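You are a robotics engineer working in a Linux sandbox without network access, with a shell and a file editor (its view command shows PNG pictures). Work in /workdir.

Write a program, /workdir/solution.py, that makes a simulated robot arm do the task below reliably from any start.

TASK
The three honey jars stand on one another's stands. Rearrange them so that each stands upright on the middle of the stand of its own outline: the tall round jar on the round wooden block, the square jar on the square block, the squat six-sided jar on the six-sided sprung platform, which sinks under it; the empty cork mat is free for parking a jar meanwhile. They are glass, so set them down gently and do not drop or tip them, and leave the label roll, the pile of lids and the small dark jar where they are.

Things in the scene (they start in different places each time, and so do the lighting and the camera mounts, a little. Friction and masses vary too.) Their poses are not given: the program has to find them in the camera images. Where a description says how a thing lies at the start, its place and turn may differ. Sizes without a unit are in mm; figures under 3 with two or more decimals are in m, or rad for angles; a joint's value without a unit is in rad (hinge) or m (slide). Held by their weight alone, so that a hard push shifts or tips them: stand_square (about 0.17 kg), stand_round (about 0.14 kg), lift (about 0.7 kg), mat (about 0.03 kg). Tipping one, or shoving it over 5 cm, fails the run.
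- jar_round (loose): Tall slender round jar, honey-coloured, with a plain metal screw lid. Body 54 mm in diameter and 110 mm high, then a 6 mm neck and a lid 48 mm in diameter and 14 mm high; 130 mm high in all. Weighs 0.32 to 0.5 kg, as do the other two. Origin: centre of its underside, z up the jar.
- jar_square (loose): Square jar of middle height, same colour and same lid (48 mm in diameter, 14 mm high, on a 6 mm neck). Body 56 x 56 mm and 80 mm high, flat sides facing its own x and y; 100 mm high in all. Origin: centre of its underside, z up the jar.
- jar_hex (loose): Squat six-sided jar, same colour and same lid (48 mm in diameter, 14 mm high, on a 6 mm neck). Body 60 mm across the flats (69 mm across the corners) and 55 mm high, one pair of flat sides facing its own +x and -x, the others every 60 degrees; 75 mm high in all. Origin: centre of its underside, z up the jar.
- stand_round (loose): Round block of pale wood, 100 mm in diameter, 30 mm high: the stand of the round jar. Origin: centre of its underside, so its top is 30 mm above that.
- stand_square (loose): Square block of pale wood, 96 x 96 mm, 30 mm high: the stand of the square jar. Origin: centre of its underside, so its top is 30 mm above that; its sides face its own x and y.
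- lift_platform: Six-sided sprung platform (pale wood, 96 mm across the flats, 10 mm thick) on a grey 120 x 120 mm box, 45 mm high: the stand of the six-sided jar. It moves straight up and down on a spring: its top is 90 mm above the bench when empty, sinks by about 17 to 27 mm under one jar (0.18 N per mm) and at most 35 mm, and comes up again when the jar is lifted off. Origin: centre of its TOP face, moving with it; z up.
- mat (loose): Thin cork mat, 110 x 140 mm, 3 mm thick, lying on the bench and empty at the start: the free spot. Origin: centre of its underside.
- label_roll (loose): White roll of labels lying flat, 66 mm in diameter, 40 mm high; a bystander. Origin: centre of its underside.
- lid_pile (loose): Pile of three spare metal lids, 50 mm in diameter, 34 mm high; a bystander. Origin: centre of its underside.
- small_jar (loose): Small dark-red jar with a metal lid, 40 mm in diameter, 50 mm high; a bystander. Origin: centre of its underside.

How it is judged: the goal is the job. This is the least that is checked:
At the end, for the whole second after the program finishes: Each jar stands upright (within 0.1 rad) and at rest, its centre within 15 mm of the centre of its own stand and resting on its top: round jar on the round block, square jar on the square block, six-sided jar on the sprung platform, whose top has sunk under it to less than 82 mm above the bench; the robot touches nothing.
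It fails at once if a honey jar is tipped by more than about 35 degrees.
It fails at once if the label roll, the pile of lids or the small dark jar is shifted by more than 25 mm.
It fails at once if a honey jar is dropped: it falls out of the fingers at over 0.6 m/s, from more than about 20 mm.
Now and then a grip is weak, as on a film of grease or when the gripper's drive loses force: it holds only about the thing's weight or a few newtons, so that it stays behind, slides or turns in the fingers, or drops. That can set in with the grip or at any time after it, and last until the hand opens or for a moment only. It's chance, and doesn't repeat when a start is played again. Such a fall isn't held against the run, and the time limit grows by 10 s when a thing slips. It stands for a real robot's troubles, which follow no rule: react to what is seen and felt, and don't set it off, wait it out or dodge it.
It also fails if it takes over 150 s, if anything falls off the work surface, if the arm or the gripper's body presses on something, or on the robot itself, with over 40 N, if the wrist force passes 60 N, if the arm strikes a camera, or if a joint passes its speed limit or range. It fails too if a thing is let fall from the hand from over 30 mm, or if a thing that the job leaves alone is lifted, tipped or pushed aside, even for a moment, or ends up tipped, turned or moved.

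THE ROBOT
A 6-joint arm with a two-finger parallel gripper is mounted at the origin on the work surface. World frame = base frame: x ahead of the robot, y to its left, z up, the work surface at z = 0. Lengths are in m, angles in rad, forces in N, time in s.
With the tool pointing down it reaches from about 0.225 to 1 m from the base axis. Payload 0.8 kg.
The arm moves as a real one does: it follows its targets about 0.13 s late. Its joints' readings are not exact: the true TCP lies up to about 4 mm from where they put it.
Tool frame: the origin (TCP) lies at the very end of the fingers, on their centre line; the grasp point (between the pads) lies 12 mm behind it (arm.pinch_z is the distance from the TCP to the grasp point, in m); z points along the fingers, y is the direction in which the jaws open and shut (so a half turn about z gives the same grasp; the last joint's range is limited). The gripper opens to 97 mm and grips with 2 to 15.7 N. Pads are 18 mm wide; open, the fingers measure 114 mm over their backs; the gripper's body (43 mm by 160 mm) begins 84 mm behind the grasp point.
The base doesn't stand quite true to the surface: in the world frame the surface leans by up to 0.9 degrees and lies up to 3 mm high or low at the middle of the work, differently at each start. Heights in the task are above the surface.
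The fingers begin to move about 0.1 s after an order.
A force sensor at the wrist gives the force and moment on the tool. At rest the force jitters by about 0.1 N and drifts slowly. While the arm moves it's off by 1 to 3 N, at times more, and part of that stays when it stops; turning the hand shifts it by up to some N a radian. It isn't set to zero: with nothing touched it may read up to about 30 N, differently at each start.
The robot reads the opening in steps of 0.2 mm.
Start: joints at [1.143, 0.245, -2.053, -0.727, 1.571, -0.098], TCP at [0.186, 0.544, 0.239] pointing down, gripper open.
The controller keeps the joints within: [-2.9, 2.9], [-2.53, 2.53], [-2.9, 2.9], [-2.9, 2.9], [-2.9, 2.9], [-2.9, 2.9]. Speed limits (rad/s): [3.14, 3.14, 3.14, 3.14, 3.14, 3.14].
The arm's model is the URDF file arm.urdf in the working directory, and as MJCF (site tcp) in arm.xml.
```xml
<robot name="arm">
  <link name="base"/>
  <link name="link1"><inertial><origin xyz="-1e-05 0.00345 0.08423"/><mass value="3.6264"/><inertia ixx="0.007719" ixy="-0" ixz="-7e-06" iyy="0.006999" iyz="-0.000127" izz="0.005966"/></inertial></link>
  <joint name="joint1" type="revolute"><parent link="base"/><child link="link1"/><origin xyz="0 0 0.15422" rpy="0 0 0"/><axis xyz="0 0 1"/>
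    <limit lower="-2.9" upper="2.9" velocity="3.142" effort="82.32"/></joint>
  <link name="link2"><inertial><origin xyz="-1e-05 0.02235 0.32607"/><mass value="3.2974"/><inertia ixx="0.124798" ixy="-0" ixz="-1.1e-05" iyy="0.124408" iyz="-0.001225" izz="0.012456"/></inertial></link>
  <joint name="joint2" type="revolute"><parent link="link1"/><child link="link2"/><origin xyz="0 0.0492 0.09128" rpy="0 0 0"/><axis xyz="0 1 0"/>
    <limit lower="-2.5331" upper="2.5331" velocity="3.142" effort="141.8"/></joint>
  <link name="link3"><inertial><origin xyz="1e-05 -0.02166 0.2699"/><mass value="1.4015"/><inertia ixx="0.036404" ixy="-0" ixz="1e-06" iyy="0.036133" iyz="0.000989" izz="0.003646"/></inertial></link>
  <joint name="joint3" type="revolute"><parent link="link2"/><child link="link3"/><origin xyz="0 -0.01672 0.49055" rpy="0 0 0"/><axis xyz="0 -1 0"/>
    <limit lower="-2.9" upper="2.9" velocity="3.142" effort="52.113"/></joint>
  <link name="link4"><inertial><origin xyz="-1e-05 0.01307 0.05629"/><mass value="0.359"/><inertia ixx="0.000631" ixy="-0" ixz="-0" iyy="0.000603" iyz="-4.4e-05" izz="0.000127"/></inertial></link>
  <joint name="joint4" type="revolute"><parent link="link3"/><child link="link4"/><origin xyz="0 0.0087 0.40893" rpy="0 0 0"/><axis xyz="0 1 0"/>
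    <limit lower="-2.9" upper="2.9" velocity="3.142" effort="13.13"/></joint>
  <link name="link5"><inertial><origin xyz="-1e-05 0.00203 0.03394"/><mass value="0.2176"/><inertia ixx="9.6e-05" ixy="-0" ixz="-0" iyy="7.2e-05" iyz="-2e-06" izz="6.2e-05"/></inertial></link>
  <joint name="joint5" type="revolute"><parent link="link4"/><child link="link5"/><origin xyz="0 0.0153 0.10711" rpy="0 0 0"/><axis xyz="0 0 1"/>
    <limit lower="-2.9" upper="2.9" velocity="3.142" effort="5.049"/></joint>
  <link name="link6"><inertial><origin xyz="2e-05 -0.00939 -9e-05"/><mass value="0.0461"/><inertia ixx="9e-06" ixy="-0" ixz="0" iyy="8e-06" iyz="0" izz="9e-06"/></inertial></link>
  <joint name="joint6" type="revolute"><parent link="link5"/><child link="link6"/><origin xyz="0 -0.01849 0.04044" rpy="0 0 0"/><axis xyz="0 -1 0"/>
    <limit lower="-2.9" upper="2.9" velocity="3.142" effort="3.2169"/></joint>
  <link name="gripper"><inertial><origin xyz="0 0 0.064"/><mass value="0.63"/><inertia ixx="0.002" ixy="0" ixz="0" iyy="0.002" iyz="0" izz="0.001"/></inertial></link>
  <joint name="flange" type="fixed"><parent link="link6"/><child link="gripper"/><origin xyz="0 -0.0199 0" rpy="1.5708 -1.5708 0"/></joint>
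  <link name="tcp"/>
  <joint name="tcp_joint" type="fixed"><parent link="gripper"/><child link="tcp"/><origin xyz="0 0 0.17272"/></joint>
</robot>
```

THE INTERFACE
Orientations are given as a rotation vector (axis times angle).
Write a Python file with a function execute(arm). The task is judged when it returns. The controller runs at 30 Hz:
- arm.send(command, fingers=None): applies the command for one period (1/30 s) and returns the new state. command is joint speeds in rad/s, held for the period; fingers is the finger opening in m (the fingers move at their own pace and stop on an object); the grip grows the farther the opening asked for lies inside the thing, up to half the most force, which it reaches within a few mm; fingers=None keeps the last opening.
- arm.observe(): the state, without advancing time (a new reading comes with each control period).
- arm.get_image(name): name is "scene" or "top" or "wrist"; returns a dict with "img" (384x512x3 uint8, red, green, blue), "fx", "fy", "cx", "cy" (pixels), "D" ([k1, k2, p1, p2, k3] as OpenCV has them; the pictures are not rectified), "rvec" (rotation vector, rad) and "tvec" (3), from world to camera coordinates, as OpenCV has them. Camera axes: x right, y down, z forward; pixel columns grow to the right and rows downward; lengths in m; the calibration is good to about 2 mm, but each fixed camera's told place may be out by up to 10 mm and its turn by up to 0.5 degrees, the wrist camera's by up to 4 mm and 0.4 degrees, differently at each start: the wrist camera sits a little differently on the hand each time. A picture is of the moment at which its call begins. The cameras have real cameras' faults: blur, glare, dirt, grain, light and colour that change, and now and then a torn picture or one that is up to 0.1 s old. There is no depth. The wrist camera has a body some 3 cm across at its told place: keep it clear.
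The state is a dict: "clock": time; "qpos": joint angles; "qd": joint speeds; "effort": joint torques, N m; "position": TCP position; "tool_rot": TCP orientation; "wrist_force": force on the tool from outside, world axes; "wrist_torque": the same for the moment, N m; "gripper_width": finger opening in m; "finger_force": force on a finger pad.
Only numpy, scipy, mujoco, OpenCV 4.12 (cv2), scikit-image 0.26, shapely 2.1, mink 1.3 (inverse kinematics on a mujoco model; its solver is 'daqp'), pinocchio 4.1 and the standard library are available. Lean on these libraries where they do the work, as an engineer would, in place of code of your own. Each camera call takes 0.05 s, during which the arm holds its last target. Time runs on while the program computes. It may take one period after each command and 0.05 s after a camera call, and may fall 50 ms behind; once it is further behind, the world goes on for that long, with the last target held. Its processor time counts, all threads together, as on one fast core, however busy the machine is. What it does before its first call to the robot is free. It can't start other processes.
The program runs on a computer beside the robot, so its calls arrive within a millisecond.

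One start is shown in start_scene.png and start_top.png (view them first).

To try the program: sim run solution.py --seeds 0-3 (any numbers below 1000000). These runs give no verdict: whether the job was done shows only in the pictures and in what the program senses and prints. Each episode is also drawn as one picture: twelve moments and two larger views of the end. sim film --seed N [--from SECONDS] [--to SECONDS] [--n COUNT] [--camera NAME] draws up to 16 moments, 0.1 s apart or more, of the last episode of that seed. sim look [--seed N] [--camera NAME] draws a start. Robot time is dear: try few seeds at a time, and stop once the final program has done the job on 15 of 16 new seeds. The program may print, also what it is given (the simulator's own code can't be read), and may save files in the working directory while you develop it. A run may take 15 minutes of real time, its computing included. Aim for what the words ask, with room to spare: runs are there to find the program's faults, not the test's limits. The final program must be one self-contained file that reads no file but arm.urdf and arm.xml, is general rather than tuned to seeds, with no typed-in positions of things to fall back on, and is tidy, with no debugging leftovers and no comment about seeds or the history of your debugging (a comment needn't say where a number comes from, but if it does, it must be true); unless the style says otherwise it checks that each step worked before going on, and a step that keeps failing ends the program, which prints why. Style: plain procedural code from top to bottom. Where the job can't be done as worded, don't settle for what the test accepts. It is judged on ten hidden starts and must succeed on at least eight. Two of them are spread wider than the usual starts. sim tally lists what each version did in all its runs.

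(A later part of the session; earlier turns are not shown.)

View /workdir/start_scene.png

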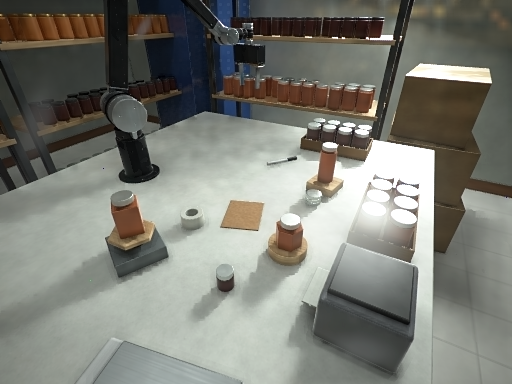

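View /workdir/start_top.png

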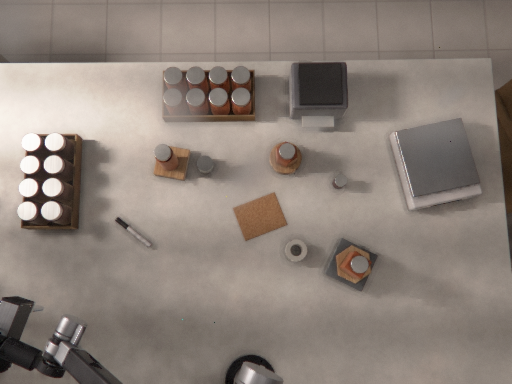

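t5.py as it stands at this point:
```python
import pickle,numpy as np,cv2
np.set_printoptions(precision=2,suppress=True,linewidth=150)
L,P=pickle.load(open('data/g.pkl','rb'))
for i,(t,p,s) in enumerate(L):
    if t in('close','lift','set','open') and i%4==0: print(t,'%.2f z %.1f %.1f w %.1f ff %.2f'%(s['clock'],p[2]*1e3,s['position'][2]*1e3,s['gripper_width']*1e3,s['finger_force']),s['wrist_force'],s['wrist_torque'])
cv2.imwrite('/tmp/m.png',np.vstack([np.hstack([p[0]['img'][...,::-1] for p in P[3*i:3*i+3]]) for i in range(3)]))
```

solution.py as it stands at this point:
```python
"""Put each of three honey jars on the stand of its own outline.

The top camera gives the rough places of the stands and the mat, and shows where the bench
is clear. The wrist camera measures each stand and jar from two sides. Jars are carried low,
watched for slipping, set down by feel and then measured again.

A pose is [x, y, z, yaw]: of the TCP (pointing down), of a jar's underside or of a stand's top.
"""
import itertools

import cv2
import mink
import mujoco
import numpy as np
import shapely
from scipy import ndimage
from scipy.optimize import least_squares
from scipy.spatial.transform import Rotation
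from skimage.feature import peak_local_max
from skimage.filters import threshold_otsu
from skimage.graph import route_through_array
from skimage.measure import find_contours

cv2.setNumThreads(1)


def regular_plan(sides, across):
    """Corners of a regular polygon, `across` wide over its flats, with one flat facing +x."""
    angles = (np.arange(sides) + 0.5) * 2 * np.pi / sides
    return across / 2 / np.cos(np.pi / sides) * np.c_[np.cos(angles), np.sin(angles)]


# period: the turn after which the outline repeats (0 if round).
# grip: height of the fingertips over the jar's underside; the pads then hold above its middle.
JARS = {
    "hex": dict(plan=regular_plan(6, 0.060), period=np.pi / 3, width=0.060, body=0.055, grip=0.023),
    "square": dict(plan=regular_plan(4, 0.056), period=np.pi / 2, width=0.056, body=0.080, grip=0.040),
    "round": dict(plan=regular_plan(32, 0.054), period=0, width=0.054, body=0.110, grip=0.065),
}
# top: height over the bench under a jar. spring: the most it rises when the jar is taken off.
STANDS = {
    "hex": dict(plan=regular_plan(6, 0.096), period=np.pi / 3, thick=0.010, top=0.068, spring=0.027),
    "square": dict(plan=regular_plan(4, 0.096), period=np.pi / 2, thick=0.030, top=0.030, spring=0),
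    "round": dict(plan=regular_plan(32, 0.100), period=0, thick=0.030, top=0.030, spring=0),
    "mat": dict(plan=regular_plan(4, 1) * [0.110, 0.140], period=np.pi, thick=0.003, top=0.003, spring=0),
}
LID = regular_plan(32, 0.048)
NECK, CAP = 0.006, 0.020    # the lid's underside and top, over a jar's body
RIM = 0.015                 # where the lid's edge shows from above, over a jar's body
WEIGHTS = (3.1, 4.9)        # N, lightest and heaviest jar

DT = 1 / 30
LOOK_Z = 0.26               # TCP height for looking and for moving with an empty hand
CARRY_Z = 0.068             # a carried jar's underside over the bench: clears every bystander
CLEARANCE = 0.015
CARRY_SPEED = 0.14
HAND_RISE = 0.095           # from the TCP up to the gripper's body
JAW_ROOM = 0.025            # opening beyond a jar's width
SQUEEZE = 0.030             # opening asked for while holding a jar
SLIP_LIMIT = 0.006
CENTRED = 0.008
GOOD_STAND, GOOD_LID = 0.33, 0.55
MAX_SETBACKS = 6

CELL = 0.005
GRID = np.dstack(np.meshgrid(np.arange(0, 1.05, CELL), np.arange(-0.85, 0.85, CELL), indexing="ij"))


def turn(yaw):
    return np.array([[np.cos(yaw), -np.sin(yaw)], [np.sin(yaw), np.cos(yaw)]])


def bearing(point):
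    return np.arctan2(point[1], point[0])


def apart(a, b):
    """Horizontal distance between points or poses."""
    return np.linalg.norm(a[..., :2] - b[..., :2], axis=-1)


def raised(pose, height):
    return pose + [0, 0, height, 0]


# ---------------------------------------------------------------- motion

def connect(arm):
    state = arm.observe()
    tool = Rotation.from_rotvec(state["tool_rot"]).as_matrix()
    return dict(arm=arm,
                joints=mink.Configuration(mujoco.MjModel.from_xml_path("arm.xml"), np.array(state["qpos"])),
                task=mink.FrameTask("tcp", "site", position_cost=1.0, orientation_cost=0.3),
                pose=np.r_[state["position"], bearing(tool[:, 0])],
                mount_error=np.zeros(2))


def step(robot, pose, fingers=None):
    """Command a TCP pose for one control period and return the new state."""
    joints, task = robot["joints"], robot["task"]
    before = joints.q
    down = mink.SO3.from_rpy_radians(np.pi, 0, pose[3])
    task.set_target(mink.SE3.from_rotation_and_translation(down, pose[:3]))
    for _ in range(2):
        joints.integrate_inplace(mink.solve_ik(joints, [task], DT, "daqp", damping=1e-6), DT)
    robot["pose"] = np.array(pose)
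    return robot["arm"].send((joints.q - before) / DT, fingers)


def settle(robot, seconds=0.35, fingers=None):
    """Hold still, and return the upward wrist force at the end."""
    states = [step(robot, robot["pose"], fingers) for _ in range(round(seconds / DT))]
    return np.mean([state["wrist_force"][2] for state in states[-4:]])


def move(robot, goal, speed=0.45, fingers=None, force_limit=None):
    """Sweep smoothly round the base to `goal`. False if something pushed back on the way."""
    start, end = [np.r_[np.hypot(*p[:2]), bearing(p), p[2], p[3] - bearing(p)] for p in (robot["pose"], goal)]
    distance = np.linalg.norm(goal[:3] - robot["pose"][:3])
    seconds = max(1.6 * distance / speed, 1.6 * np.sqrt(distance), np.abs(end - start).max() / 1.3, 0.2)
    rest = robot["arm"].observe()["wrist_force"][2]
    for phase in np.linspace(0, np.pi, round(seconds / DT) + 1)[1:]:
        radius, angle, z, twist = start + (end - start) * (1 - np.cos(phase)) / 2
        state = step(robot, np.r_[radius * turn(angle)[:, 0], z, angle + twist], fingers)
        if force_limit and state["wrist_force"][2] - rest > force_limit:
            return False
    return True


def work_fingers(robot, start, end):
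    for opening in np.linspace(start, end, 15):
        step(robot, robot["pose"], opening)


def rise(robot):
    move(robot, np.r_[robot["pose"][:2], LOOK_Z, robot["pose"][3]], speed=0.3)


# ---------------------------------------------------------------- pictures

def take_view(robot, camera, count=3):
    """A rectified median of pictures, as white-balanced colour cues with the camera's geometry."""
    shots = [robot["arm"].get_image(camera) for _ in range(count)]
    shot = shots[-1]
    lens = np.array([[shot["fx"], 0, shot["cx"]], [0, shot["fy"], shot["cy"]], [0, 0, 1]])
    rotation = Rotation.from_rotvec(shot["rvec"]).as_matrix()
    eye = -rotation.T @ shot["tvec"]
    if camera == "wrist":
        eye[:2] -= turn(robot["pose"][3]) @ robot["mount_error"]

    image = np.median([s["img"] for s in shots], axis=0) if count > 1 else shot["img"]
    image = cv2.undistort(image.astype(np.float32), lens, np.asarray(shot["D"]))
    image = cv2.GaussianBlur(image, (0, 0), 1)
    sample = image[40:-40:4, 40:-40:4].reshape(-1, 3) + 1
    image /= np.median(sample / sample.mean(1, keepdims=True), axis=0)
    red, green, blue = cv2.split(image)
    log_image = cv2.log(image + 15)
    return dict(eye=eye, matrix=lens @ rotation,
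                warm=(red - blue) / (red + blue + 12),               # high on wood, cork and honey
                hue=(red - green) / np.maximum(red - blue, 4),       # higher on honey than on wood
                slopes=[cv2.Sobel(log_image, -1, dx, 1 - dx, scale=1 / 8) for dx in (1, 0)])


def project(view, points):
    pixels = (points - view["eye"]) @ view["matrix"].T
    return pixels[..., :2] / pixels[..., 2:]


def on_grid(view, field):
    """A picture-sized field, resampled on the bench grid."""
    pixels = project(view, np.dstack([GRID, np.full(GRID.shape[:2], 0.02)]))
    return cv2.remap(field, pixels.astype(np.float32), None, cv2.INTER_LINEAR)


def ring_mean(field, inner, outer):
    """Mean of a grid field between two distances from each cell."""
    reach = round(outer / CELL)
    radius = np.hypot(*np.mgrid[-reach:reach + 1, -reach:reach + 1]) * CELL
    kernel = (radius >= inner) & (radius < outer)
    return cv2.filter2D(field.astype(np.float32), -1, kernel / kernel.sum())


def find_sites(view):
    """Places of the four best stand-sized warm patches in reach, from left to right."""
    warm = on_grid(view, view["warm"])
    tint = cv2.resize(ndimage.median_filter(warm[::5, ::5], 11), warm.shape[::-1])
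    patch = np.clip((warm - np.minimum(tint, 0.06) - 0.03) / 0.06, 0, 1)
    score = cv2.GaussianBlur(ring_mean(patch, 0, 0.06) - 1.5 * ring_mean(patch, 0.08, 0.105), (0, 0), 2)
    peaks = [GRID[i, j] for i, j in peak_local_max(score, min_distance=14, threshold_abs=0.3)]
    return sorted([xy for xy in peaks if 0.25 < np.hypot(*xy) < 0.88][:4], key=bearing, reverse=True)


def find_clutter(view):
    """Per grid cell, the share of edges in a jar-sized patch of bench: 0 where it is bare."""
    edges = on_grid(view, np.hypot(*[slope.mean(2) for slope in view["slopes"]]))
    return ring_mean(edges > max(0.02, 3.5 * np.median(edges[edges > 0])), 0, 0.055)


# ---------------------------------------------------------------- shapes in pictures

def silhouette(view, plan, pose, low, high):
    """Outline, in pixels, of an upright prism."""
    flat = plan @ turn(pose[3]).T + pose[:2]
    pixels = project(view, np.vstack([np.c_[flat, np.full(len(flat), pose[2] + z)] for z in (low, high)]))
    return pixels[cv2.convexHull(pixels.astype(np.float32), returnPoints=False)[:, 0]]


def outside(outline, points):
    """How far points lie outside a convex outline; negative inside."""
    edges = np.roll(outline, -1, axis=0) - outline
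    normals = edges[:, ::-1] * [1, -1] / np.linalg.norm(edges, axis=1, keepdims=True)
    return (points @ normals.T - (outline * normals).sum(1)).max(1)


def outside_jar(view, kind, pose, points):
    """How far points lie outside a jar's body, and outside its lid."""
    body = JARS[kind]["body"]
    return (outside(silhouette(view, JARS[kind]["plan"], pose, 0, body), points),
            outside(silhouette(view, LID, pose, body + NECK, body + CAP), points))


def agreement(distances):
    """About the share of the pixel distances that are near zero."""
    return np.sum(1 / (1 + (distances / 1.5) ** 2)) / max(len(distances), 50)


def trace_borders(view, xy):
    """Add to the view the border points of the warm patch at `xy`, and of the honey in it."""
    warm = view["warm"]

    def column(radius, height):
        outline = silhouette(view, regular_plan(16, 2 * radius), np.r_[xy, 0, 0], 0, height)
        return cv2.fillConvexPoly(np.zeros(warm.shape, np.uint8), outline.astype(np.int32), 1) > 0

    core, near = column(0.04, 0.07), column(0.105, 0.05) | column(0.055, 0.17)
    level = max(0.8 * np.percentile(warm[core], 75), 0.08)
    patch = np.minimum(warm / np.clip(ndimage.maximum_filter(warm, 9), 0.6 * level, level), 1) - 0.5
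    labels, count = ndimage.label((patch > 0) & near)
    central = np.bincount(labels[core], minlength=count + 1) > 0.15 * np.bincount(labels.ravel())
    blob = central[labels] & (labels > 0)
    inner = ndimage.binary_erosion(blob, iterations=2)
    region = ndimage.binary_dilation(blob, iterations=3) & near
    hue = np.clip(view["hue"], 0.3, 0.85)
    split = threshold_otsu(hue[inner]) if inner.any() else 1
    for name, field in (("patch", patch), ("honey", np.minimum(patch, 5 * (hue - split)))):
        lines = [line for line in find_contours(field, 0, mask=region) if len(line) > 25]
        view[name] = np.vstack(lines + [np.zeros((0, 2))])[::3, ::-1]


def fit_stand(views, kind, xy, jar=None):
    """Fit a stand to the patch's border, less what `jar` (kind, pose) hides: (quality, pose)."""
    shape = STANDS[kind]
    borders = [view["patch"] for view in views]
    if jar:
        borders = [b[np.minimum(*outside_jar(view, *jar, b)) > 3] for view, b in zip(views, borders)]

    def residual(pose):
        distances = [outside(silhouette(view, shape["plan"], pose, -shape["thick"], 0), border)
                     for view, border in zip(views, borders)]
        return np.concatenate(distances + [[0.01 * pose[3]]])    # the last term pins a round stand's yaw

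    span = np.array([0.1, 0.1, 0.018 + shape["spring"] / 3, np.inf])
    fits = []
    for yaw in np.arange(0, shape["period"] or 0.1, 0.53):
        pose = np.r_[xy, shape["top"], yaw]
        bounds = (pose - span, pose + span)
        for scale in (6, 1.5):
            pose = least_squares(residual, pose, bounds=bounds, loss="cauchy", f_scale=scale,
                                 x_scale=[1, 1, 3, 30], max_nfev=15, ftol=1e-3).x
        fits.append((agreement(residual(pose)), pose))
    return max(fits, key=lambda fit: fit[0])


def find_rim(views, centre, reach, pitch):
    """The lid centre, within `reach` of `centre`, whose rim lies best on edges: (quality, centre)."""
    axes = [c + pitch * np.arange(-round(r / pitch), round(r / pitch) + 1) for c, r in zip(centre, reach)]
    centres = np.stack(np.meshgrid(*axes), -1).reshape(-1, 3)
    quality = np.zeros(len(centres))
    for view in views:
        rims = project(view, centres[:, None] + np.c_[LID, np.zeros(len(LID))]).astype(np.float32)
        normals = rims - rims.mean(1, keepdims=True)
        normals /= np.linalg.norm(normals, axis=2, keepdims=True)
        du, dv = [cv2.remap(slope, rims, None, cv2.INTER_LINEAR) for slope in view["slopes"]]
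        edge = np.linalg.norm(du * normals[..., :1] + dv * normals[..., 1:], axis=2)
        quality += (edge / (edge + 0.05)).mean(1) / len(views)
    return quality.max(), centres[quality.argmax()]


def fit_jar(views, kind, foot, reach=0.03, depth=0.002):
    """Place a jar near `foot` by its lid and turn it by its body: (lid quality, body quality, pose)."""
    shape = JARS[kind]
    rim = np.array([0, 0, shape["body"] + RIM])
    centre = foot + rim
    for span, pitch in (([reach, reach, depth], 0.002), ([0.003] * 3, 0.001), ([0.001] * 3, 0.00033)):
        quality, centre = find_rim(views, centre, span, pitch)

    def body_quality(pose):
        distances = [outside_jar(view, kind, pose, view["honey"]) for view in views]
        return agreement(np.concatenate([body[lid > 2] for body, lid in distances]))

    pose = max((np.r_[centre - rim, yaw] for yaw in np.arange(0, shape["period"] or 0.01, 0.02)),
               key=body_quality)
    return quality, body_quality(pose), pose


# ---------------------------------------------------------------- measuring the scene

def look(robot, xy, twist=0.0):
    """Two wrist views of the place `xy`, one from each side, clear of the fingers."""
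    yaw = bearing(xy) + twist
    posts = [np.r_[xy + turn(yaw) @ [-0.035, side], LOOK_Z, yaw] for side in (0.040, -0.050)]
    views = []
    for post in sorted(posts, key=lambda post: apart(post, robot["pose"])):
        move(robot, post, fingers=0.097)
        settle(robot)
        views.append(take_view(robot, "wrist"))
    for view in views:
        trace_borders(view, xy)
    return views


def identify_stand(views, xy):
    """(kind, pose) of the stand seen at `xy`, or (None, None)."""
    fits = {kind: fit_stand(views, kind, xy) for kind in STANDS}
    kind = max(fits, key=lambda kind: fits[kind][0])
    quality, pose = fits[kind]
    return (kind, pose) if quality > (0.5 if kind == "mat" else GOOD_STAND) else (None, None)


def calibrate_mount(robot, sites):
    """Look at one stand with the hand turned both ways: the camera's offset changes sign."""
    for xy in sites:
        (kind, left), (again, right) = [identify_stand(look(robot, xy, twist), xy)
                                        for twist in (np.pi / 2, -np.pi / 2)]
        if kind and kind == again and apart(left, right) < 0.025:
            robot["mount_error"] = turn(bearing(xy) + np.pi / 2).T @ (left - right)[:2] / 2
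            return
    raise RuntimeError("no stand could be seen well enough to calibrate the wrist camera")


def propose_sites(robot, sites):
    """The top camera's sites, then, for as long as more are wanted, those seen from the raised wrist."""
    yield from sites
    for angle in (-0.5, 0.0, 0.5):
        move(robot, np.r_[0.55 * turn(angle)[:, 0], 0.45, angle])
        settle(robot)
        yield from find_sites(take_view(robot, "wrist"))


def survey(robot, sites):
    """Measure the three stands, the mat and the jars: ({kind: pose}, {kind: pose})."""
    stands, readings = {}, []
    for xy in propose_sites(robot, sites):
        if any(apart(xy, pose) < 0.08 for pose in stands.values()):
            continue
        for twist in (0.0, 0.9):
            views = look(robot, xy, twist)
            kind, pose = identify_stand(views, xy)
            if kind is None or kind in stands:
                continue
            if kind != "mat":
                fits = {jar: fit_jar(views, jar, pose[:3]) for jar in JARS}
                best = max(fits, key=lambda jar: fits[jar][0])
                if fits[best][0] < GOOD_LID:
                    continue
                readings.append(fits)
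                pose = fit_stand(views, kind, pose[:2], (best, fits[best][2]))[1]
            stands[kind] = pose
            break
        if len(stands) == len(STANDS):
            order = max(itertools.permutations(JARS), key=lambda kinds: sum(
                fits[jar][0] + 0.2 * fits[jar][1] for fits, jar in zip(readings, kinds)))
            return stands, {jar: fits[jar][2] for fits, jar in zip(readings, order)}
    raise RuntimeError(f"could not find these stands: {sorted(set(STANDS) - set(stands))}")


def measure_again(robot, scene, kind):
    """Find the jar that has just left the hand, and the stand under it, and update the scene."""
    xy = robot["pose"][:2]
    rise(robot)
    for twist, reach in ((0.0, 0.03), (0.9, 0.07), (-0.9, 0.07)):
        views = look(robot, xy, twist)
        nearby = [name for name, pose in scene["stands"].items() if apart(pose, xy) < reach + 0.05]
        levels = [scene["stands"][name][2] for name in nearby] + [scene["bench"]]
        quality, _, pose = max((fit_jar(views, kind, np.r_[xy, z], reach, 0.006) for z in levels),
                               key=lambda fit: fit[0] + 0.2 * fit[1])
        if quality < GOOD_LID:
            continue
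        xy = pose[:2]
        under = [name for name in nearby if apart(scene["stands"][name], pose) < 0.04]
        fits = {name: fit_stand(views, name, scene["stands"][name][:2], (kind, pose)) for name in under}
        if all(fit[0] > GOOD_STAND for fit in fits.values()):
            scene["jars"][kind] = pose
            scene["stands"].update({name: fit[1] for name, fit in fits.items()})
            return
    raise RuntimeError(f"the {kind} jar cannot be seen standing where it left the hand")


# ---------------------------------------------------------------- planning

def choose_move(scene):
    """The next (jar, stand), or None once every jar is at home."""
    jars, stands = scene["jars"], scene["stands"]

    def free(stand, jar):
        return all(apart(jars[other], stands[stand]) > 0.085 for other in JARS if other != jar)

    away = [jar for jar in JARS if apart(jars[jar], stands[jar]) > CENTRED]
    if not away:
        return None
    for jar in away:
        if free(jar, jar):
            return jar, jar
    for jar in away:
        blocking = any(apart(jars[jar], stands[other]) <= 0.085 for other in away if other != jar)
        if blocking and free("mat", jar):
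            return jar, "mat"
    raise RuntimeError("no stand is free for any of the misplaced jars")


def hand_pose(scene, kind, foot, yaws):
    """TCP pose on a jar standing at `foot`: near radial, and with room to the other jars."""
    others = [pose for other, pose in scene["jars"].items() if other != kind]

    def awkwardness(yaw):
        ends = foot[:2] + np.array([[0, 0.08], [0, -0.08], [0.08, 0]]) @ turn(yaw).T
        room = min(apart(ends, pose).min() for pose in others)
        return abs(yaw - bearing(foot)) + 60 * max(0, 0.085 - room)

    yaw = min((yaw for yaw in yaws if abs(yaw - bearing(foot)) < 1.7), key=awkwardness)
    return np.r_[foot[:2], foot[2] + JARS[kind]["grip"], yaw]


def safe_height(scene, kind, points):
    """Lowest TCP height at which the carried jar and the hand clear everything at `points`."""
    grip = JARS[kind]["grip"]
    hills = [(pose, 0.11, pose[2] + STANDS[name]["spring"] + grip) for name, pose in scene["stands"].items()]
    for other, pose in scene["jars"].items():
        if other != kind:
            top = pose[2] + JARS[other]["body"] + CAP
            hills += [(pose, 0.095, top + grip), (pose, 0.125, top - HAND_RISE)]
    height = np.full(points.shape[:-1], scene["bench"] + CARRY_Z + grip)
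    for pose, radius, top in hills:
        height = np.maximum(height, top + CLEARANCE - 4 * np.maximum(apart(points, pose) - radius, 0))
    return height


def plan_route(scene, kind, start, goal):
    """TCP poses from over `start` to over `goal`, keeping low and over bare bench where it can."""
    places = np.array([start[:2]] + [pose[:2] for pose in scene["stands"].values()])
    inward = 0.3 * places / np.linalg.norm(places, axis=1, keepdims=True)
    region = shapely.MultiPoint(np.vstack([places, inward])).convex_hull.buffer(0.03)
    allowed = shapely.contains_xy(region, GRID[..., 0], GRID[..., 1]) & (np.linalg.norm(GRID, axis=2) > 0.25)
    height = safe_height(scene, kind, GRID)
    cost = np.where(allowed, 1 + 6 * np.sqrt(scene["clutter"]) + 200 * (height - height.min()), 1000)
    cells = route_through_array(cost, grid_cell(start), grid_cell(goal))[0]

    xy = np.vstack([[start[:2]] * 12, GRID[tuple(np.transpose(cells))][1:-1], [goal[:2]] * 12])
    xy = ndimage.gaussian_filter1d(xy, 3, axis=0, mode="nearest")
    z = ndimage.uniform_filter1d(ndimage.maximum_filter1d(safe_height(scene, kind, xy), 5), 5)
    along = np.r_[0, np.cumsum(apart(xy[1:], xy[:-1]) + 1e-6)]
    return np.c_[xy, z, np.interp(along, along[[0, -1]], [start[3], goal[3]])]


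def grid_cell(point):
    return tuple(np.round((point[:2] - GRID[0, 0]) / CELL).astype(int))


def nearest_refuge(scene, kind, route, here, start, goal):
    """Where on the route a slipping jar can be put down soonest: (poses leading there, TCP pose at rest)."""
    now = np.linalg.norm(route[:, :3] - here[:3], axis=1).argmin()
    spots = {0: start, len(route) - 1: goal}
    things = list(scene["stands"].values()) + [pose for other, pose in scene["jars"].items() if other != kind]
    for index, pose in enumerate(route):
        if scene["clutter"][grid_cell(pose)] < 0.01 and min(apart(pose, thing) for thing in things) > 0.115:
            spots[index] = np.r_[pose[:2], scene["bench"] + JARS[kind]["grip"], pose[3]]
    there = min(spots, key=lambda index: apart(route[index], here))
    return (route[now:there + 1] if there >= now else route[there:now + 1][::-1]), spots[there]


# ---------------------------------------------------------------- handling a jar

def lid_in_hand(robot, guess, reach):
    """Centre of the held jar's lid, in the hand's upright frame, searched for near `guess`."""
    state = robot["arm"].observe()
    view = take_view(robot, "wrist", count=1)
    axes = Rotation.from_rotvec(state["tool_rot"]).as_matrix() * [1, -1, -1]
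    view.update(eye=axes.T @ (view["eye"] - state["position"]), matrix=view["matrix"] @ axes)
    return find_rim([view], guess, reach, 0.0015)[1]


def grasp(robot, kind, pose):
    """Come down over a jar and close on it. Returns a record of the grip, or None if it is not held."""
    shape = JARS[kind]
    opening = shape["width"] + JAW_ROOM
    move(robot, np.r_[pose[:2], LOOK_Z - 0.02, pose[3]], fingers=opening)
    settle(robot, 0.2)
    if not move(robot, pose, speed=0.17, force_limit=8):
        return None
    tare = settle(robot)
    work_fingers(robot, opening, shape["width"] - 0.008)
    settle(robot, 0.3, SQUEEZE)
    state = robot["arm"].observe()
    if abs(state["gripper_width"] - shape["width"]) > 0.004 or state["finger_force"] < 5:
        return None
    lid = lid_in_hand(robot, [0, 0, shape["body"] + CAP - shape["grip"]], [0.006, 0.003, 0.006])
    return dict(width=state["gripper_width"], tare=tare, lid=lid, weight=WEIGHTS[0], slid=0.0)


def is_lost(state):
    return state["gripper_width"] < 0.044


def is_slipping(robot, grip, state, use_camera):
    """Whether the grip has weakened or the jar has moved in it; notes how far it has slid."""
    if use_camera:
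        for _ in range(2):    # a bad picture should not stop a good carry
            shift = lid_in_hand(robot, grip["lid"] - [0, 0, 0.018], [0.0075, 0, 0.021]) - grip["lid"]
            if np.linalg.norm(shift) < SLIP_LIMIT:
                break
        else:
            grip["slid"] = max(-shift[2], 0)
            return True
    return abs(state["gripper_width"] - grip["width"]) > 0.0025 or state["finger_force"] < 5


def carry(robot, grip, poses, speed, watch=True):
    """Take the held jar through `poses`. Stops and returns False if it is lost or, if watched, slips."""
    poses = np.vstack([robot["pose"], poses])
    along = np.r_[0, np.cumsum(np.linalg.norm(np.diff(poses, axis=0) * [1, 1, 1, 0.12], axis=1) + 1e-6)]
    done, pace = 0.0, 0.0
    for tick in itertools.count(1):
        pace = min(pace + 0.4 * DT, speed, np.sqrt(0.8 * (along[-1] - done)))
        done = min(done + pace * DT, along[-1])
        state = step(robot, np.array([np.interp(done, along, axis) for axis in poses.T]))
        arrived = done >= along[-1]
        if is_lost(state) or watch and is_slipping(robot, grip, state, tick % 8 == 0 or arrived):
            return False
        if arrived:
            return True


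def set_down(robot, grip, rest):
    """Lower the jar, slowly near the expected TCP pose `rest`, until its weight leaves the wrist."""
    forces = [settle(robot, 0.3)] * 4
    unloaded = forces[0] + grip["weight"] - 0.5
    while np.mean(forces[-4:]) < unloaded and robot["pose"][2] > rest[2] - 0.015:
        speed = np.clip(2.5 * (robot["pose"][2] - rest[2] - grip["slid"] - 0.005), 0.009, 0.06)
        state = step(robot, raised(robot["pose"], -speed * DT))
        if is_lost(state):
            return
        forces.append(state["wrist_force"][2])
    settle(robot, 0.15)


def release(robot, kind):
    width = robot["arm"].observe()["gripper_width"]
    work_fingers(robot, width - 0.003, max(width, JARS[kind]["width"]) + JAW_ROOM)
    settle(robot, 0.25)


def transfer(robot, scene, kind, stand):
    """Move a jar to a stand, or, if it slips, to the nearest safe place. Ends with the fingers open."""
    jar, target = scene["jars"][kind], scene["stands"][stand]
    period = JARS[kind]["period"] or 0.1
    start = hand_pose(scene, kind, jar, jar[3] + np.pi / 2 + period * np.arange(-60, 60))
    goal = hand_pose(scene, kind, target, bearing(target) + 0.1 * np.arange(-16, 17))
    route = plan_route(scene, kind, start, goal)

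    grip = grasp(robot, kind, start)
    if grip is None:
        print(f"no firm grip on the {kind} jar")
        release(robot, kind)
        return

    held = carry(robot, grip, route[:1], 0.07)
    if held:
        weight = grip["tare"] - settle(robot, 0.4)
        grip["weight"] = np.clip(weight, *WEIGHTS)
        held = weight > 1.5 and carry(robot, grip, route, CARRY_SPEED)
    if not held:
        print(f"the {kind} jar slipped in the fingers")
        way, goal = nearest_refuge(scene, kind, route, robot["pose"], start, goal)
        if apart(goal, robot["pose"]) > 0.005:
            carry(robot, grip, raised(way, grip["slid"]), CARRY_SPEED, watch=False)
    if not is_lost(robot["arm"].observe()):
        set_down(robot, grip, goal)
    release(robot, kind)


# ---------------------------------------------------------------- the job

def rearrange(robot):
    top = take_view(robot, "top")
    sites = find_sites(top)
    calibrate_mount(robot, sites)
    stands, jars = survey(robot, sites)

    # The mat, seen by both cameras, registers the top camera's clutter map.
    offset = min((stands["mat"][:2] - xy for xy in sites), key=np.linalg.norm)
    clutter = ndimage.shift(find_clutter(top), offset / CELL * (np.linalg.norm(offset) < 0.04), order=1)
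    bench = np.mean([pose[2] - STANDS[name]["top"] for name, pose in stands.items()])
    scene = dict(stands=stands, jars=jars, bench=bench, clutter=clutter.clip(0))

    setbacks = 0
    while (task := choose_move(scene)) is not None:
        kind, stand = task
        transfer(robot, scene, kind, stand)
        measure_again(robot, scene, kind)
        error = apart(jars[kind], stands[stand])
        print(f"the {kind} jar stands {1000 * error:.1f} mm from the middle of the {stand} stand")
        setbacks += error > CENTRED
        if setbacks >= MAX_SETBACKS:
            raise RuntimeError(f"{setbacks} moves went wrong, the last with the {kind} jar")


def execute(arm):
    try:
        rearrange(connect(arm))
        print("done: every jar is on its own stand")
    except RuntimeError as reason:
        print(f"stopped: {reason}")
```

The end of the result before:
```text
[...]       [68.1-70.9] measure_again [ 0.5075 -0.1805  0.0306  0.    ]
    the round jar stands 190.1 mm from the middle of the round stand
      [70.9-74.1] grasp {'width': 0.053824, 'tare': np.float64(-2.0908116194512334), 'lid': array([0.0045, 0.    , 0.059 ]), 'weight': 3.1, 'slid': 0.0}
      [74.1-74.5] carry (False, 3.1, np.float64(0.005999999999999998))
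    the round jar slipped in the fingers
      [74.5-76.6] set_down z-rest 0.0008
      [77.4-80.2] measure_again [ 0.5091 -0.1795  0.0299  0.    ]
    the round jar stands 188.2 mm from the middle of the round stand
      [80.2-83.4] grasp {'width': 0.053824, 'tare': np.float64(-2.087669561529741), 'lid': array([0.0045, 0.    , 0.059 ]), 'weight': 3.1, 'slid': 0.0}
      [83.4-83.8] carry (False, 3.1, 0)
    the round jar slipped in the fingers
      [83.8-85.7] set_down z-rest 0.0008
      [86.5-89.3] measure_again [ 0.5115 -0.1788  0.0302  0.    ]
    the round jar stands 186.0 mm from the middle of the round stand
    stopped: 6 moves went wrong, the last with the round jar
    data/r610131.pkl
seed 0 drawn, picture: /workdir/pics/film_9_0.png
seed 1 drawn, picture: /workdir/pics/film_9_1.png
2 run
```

```bash
cd /workdir; ls -la data; cat > rec.py <<'E'
import pickle,numpy as np,cv2
for f in ('828557','610131'):
    u=pickle._Unpickler(open(f'data/r{f}.pkl','rb'))
    try:u.load()
    except Exception as e: print(repr(e))
    vals=list(u.memo.values())
    shots=[v for v in vals if isinstance(v,tuple) and len(v)==3 and isinstance(v[0],str) and v[0] in('top','wrist')]
    steps=[v for v in vals if isinstance(v,tuple) and len(v)==2 and isinstance(v[1],dict) and 'clock' in v[1]]
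    print(len(shots),len(steps))
    pickle.dump(dict(shots=shots,steps=steps),open(f'data/q{f}.pkl','wb'))
    hand=[s for s in shots if s[1]['finger_force']>0 or s[1]['gripper_width']<.07]
    print([round(s[1]['clock'],1) for s in hand])
    ims=[]
    for s in hand[:5]+hand[-25:]:
        im=s[2]['img'][150:,150:400,::-1].copy();cv2.putText(im,'%.1f'%s[1]['clock'],(5,20),0,.6,(0,255,0),2);ims.append(im)
    ims+=[ims[0]*0]*(30-len(ims))
    cv2.imwrite(f'/tmp/m{f}.png',np.vstack([np.hstack(ims[6*i:6*i+6]) for i in range(5)]))
for p,s in steps:
    if 21.7<s['clock']<23.6: print('%.2f z %.1f %.1f w %.1f ff %.2f'%(s['clock'],p[2]*1e3,s['position'][2]*1e3,s['gripper_width']*1e3,s['finger_force']),s['wrist_force'].round(1))
E
python rec.py
```

View /tmp/m610131.png

```text
total 254816
drwxr-xr-x 2 agent agent     4096 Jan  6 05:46 .
drwxr-xr-x 4 agent agent     4096 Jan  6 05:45 ..
-rw-r--r-- 1 agent agent 16810614 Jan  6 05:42 g.pkl
-rw-r--r-- 1 agent agent  3657269 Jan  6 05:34 p10131.pkl
-rw-r--r-- 1 agent agent 67108864 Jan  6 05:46 r610131.pkl
-rw-r--r-- 1 agent agent 67108864 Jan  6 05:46 r828557.pkl
-rw-r--r-- 1 agent agent 21244374 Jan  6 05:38 s10706.pkl
-rw-r--r-- 1 agent agent 21244374 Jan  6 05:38 s47873.pkl
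-rw-r--r-- 1 agent agent 21244374 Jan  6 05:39 s74042.pkl
-rw-r--r-- 1 agent agent 21244374 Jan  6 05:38 s89933.pkl
-rw-r--r-- 1 agent agent 21244374 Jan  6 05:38 s96999.pkl
EOFError()
111 2404
[22.2, 22.5, 22.8, 22.9, 23.7, 24.0, 24.3, 24.6, 24.7, 25.0, 25.3, 25.4, 35.6, 36.0, 36.0, 44.9, 45.2, 45.2, 54.1, 54.4, 54.5, 63.3, 63.6, 63.7, 72.5, 72.8, 72.9, 81.7, 82.1, 82.1]
EOFError()
111 2436
[21.9, 22.2, 22.5, 22.5, 30.3, 30.6, 30.9, 31.2, 31.9, 32.2, 32.5, 32.9, 33.2, 33.5, 33.8, 34.1, 34.4, 45.5, 45.8, 45.8, 54.7, 55.0, 55.1, 55.4, 55.4, 55.6, 55.7, 64.8, 65.1, 65.2, 74.1, 74.4, 74.5, 83.3, 83.7, 83.7]
21.73 z 47.9 48.9 w 60.1 ff 7.85 [ 0.5 -4.6 -1.7]
21.76 z 47.9 48.9 w 60.1 ff 7.85 [ 0.5 -4.4 -1.7]
21.79 z 47.9 48.9 w 59.9 ff 7.85 [ 0.3 -4.5 -1.6]
21.82 z 47.9 48.9 w 59.9 ff 7.85 [ 0.3 -4.7 -1.9]
21.86 z 47.9 48.9 w 59.9 ff 7.85 [ 0.3 -4.6 -1.8]
21.94 z 48.3 48.9 w 59.9 ff 7.85 [ 0.3 -4.8 -1.9]
21.98 z 49.2 48.9 w 59.9 ff 7.85 [ 0.3 -4.7 -1.9]
22.01 z 50.6 48.9 w 59.9 ff 7.85 [ 0.3 -4.7 -1.9]
22.04 z 52.3 48.9 w 59.9 ff 7.85 [ 0.3 -4.6 -1.9]
22.07 z 54.6 48.9 w 59.9 ff 7.85 [ 0.5 -4.7 -1.6]
22.11 z 56.9 48.7 w 59.9 ff 7.85 [ 1.7 -4.  -1. ]
22.14 z 59.2 48.5 w 59.9 ff 7.85 [ 1.6 -4.6 -3.4]
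22.18 z 61.6 48.9 w 59.9 ff 7.85 [ 0.2 -4.5 -4.7]
22.26 z 63.9 53.7 w 59.9 ff 7.85 [ 1.1 -4.4 -3.1]
22.29 z 66.2 55.8 w 59.9 ff 7.85 [ 0.4 -4.9 -3.3]
22.32 z 68.6 58.0 w 59.9 ff 7.85 [ 0.4 -5.  -3.8]
22.36 z 70.9 60.2 w 59.9 ff 7.85 [ 0.1 -4.9 -3.8]
22.39 z 73.2 62.6 w 59.9 ff 7.85 [ 0.5 -4.1 -3.8]
22.43 z 75.6 65.1 w 59.9 ff 7.85 [ 1.  -5.  -3.6]
22.46 z 77.9 67.6 w 59.9 ff 7.85 [ 1.2 -4.6 -3.6]
22.49 z 80.2 70.1 w 59.9 ff 7.85 [ 0.2 -5.1 -2.9]
22.62 z 80.2 78.3 w 59.9 ff 7.85 [ 0.1 -4.7 -2.9]
22.66 z 80.2 79.0 w 59.6 ff 7.85 [ 0.4 -4.9 -3. ]
22.69 z 80.2 79.4 w 59.6 ff 7.85 [ 0.1 -4.9 -3.1]
22.73 z 80.2 79.5 w 59.4 ff 7.85 [-0.4 -5.  -3.2]
22.76 z 80.2 79.6 w 59.4 ff 7.85 [-0.6 -5.  -3.3]
22.79 z 80.2 79.8 w 59.4 ff 7.85 [-0.6 -5.1 -3.4]
22.82 z 80.2 79.9 w 59.4 ff 7.85 [-0.4 -5.1 -3.3]
22.86 z 80.2 80.1 w 59.2 ff 7.86 [-0.2 -4.9 -3.2]
22.89 z 80.2 80.3 w 58.9 ff 7.85 [-0.2 -4.9 -3.4]
22.93 z 79.9 80.8 w 57.8 ff 9.43 [-2.5 -6.   4.9]
22.96 z 79.6 81.9 w 53.1 ff 10.28 [ 0.8 -4.7  4.6]
22.99 z 79.6 82.4 w 47.8 ff 11.61 [-0.7 -5.4 -2.5]
23.02 z 79.6 82.4 w 47.8 ff 11.93 [-0.5 -4.6 -2.1]
23.06 z 79.6 82.4 w 47.8 ff 11.88 [-0.1 -4.7 -2.3]
23.09 z 79.6 82.4 w 47.8 ff 11.96 [-0.1 -4.5 -2.3]
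23.12 z 79.6 82.4 w 47.8 ff 11.98 [-0.1 -4.5 -2.1]
23.16 z 79.6 82.4 w 47.8 ff 11.98 [ 0.1 -4.7 -2. ]
23.19 z 79.6 82.4 w 47.8 ff 11.99 [ 0.  -4.6 -2. ]
23.23 z 79.6 82.4 w 47.8 ff 11.98 [ 0.2 -4.3 -2. ]
23.26 z 79.6 82.4 w 47.8 ff 11.98 [ 0.2 -4.3 -2.1]
23.29 z 79.6 82.5 w 49.0 ff 0.27 [ 0.6 -4.1 -0.8]
23.32 z 79.6 82.4 w 51.0 ff 0.43 [ 0.4 -3.9 -1.1]
23.36 z 79.6 82.4 w 53.4 ff 0.47 [ 0.4 -4.4 -1.3]
23.39 z 79.6 82.3 w 56.1 ff 0.00 [-0.1 -5.  -2.2]
23.43 z 79.6 82.4 w 58.9 ff 0.00 [ 0.1 -4.6 -2.2]
23.46 z 79.6 82.3 w 61.7 ff 0.00 [-0.  -5.  -2.4]
23.49 z 79.6 82.4 w 64.5 ff 0.00 [ 0.2 -5.  -2.2]
23.52 z 79.6 82.3 w 67.5 ff 0.00 [-0.  -4.9 -2.4]
23.56 z 79.6 82.4 w 70.3 ff 0.00 [ 0.  -4.9 -2.2]
23.59 z 79.6 82.4 w 73.1 ff 0.00 [-0.  -4.8 -2.2]
```

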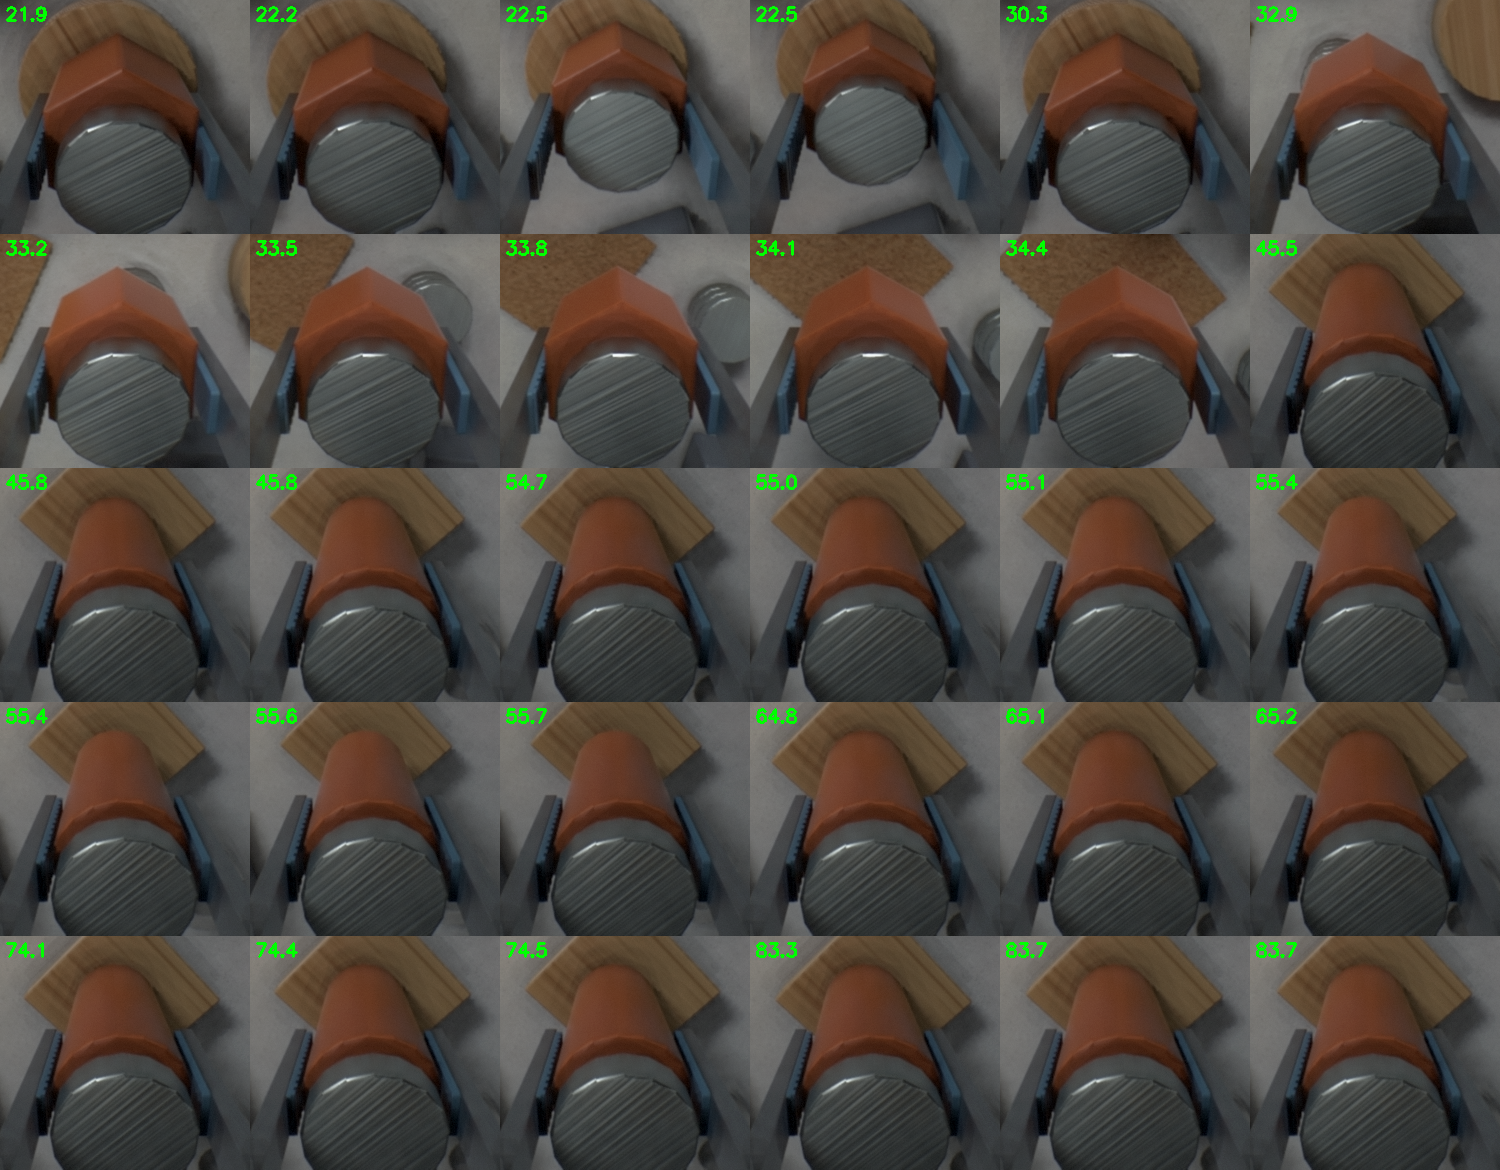

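```bash
cd /workdir; python - <<'E'
s=open('solution.py').read()
a=s.index('def lid_in_hand');b=s.index('def grasp(')
s=s[:a]+'''def lid_looks(robot, kind, shifts):
    """How the held jar's lid looks if it has moved by each of `shifts` in the hand: unit rows."""
    state = robot["arm"].observe()
    view = take_view(robot, "wrist", count=1)
    shape = JARS[kind]
    lid = np.c_[LID_FACE, np.full(len(LID_FACE), shape["body"] + CAP - shape["grip"])]
    axes = Rotation.from_rotvec(state["tool_rot"]).as_matrix() * [1, -1, -1]
    pixels = project(view, state["position"] + (lid + shifts[:, None]) @ axes.T).astype(np.float32)
    looks = []
    for field in (view["grey"], view["warm"]):
        rows = cv2.remap(cv2.GaussianBlur(field, (0, 0), 2), pixels, None, cv2.INTER_LINEAR,
                         borderMode=cv2.BORDER_REPLICATE)
        rows -= rows.mean(1, keepdims=True)
        looks.append(rows / (np.linalg.norm(rows, axis=1, keepdims=True) + 1e-9))
    return np.hstack(looks) / np.sqrt(2)


'''+s[b:]
s=s.replace('''    lid = lid_in_hand(robot, [0, 0, shape["body"] + CAP - shape["grip"]], [0.006, 0.003, 0.006])
    return dict(width=state["gripper_width"], tare=tare, lid=lid, weight=WEIGHTS[0], slid=0.0)''','''    lid = np.median([lid_looks(robot, kind, np.zeros((1, 3)))[0] for _ in range(3)], axis=0)
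    return dict(kind=kind, width=state["gripper_width"], tare=tare, lid=lid, weight=WEIGHTS[0], slid=0.0)''')
s=s.replace('''shift = lid_in_hand(robot, grip["lid"] - [0, 0, 0.018], [0.0075, 0, 0.021]) - grip["lid"]''','''shift = LID_SHIFTS[np.argmax(lid_looks(robot, grip["kind"], LID_SHIFTS) @ grip["lid"])]''')
s=s.replace('''    return dict(eye=eye, matrix=lens @ rotation,''','''    return dict(eye=eye, matrix=lens @ rotation, grey=log_image[..., 1],''')
s=s.replace('''NECK, CAP =''','''LID_FACE = np.array([p for p in itertools.product(np.arange(-0.034, 0.035, 0.002), repeat=2)
                     if np.hypot(p[0] - 0.004, p[1]) < 0.029 and abs(p[1]) < 0.025 and p[0] > -0.016])
LID_SHIFTS = np.array([[x, 0, -z] for x in np.arange(-5, 6) * 0.002 for z in np.arange(22) * 0.002])
NECK, CAP =''')
s=s.replace("tick % 8","tick % 6")
open('solution.py','w').write(s)
E
cat > t7.py <<'E'
from solution import *
import pickle,time
np.set_printoptions(precision=4,suppress=True,linewidth=200)
class A:
    def __init__(s,sh): s.sh=list(sh)
    def observe(s): return s.sh[0][1]
    def get_image(s,n): return s.sh.pop(0)[2]
def rb(sh,e):
    R=Rotation.from_rotvec(sh[0][1]['tool_rot']).as_matrix()
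    return dict(arm=A(sh),pose=np.r_[0,0,0,bearing(R[:,0])],mount_error=np.array(e))
if __name__=='__main__':
  for f,e in (('828557',[-.003,-.0015]),('610131',[-.0028,.0016])):
    D=pickle.load(open(f'data/q{f}.pkl','rb'));last=-9
    for sh in D['shots']:
        st=sh[1]
        if st['gripper_width']>.07: continue
        kind='hex' if st['gripper_width']>.058 else 'round'
        if st['clock']-last>3: ref=lid_looks(rb([sh],e),kind,np.zeros((1,3)))[0];print('--')
        last=st['clock'];t=time.process_time();c=lid_looks(rb([sh],e),kind,LID_SHIFTS)@ref
        far=np.linalg.norm(LID_SHIFTS,axis=1)>=.006
        print('%.1f'%last,kind,LID_SHIFTS[c.argmax()]*1e3,'best %.3f zero %.3f far %.3f t %.3f'%(c.max(),c[110],c[far].max(),time.process_time()-t))
  W=[s for s in D['shots'] if s[0]=='wrist' and s[1]['clock']<18][-6:]
  views=[take_view(rb(W[i:i+3],e),'wrist') for i in (0,3)];xy=np.array([.507,-.185]);ims=[]
  for v in views: trace_borders(v,xy)
  q,p=fit_stand(views,'square',xy);print(q,p);j=fit_jar(views,'round',p[:3]);print(j);print(fit_stand(views,'square',xy,('round',j[2])))
  for v,w in zip(views,W[::3]):
    im=cv2.resize(w[2]['img'][...,::-1],None,fx=2,fy=2)
    cv2.polylines(im,[np.int32(silhouette(v,STANDS['square']['plan'],p,-.03,0)*2)],True,(0,255,0))
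    for u in v['patch']: cv2.circle(im,(int(u[0]*2),int(u[1]*2)),1,(255,0,0))
    ims.append(im[:500,200:850])
  cv2.imwrite('/tmp/m.png',np.hstack(ims))
E
python t7.py
```

View /tmp/m.png

```text
--
22.2 hex [ 0.  0. -0.] best 1.000 zero 1.000 far 0.961 t 0.024
22.5 hex [ 0.  0. -0.] best 0.997 zero 0.997 far 0.960 t 0.021
22.8 hex [ 0.  0. -0.] best 0.998 zero 0.998 far 0.961 t 0.021
22.9 hex [ 0.  0. -0.] best 0.998 zero 0.998 far 0.960 t 0.020
23.7 hex [ 0.  0. -0.] best 0.998 zero 0.998 far 0.958 t 0.020
24.0 hex [ 0.  0. -0.] best 0.993 zero 0.993 far 0.953 t 0.020
24.3 hex [ 0.  0. -0.] best 0.988 zero 0.988 far 0.944 t 0.020
24.6 hex [ -4.   0. -14.] best 0.767 zero 0.645 far 0.767 t 0.020
24.7 hex [ 0.  0. -0.] best 0.977 zero 0.977 far 0.929 t 0.020
25.0 hex [ 0.  0. -0.] best 0.966 zero 0.966 far 0.915 t 0.020
25.3 hex [ 0.  0. -0.] best 0.945 zero 0.945 far 0.891 t 0.019
25.4 hex [ 0.  0. -0.] best 0.941 zero 0.941 far 0.887 t 0.020
--
35.6 round [ 0.  0. -0.] best 1.000 zero 1.000 far 0.910 t 0.023
36.0 round [ 0.  0. -0.] best 0.975 zero 0.975 far 0.907 t 0.024
36.0 round [ 0.  0. -2.] best 0.977 zero 0.946 far 0.923 t 0.023
--
44.9 round [ 0.  0. -0.] best 1.000 zero 1.000 far 0.906 t 0.020
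45.2 round [ 0.  0. -0.] best 0.988 zero 0.988 far 0.913 t 0.020
45.2 round [ 0.  0. -0.] best 0.991 zero 0.991 far 0.891 t 0.019
--
54.1 round [ 0.  0. -0.] best 1.000 zero 1.000 far 0.906 t 0.021
54.4 round [ 0.  0. -2.] best 0.983 zero 0.928 far 0.926 t 0.019
54.5 round [ 0.  0. -0.] best 0.990 zero 0.990 far 0.890 t 0.019
--
63.3 round [ 0.  0. -0.] best 1.000 zero 1.000 far 0.901 t 0.018
63.6 round [ 0.  0. -0.] best 0.985 zero 0.985 far 0.903 t 0.020
63.7 round [ 0.  0. -0.] best 0.989 zero 0.989 far 0.885 t 0.020
--
72.5 round [ 0.  0. -0.] best 1.000 zero 1.000 far 0.906 t 0.020
72.8 round [ 0.  0. -0.] best 0.988 zero 0.988 far 0.910 t 0.021
72.9 round [ 0.  0. -0.] best 0.988 zero 0.988 far 0.886 t 0.020
--
81.7 round [ 0.  0. -0.] best 1.000 zero 1.000 far 0.908 t 0.021
82.1 round [ 0.  0. -0.] best 0.988 zero 0.988 far 0.910 t 0.021
82.1 round [ 0.  0. -0.] best 0.989 zero 0.989 far 0.889 t 0.021
--
21.9 hex [ 0.  0. -0.] best 1.000 zero 1.000 far 0.949 t 0.015
22.2 hex [ 0.  0. -0.] best 0.991 zero 0.991 far 0.950 t 0.015
22.5 hex [  2.   0. -18.] best 0.974 zero 0.324 far 0.974 t 0.015
22.5 hex [  2.   0. -22.] best 0.969 zero 0.210 far 0.969 t 0.015
--
30.3 hex [ 0.  0. -0.] best 1.000 zero 1.000 far 0.943 t 0.016
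30.6 hex [ 0.  0. -0.] best 0.999 zero 0.999 far 0.943 t 0.013
30.9 hex [ 0.  0. -0.] best 0.993 zero 0.993 far 0.941 t 0.014
31.2 hex [ 0.  0. -0.] best 0.988 zero 0.988 far 0.936 t 0.014
31.9 hex [ 0.  0. -0.] best 0.987 zero 0.987 far 0.936 t 0.014
32.2 hex [ 0.  0. -0.] best 0.974 zero 0.974 far 0.932 t 0.014
32.5 hex [ 0.  0. -0.] best 0.940 zero 0.940 far 0.921 t 0.013
32.9 hex [-2.  0. -4.] best 0.921 zero 0.917 far 0.910 t 0.015
33.2 hex [ 0.  0. -0.] best 0.912 zero 0.912 far 0.901 t 0.014
33.5 hex [ 0.  0. -0.] best 0.913 zero 0.913 far 0.891 t 0.014
33.8 hex [ 0.  0. -0.] best 0.922 zero 0.922 far 0.889 t 0.014
34.1 hex [ 0.  0. -0.] best 0.908 zero 0.908 far 0.885 t 0.014
34.4 hex [ 0.  0. -0.] best 0.896 zero 0.896 far 0.879 t 0.013
--
45.5 round [ 0.  0. -0.] best 1.000 zero 1.000 far 0.876 t 0.013
45.8 round [ 0.  0. -0.] best 0.992 zero 0.992 far 0.877 t 0.013
45.8 round [ 0.  0. -0.] best 0.988 zero 0.988 far 0.870 t 0.014
--
54.7 round [ 0.  0. -0.] best 1.000 zero 1.000 far 0.856 t 0.015
55.0 round [ 0.  0. -0.] best 0.992 zero 0.992 far 0.848 t 0.014
55.1 round [ 0.  0. -0.] best 0.985 zero 0.985 far 0.847 t 0.014
55.4 round [ 0.  0. -0.] best 0.977 zero 0.977 far 0.844 t 0.013
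55.4 round [ 0.  0. -0.] best 0.974 zero 0.974 far 0.844 t 0.013
55.6 round [ 0.  0. -0.] best 0.969 zero 0.969 far 0.845 t 0.013
55.7 round [ 0.  0. -0.] best 0.969 zero 0.969 far 0.843 t 0.013
--
64.8 round [ 0.  0. -0.] best 1.000 zero 1.000 far 0.865 t 0.013
65.1 round [ 2.  0. -0.] best 0.989 zero 0.840 far 0.859 t 0.015
65.2 round [ 0.  0. -0.] best 0.989 zero 0.989 far 0.858 t 0.013
--
74.1 round [ 0.  0. -0.] best 1.000 zero 1.000 far 0.865 t 0.014
74.4 round [ 0.  0. -0.] best 0.996 zero 0.996 far 0.860 t 0.014
74.5 round [ 0.  0. -0.] best 0.992 zero 0.992 far 0.855 t 0.015
--
83.3 round [ 0.  0. -0.] best 1.000 zero 1.000 far 0.871 t 0.014
83.7 round [ 0.  0. -0.] best 0.997 zero 0.997 far 0.871 t 0.015
83.7 round [ 0.  0. -0.] best 0.995 zero 0.995 far 0.869 t 0.014
0.6470094740038547 [ 0.5063 -0.1841  0.0265  0.4456]
(np.float64(0.7126173079013824), np.float64(0.7235969285108798), array([ 0.5033, -0.1828,  0.0319,  0.    ]))
(np.float64(0.920152373848278), array([ 0.5062, -0.1841,  0.0281,  0.4459]))
```

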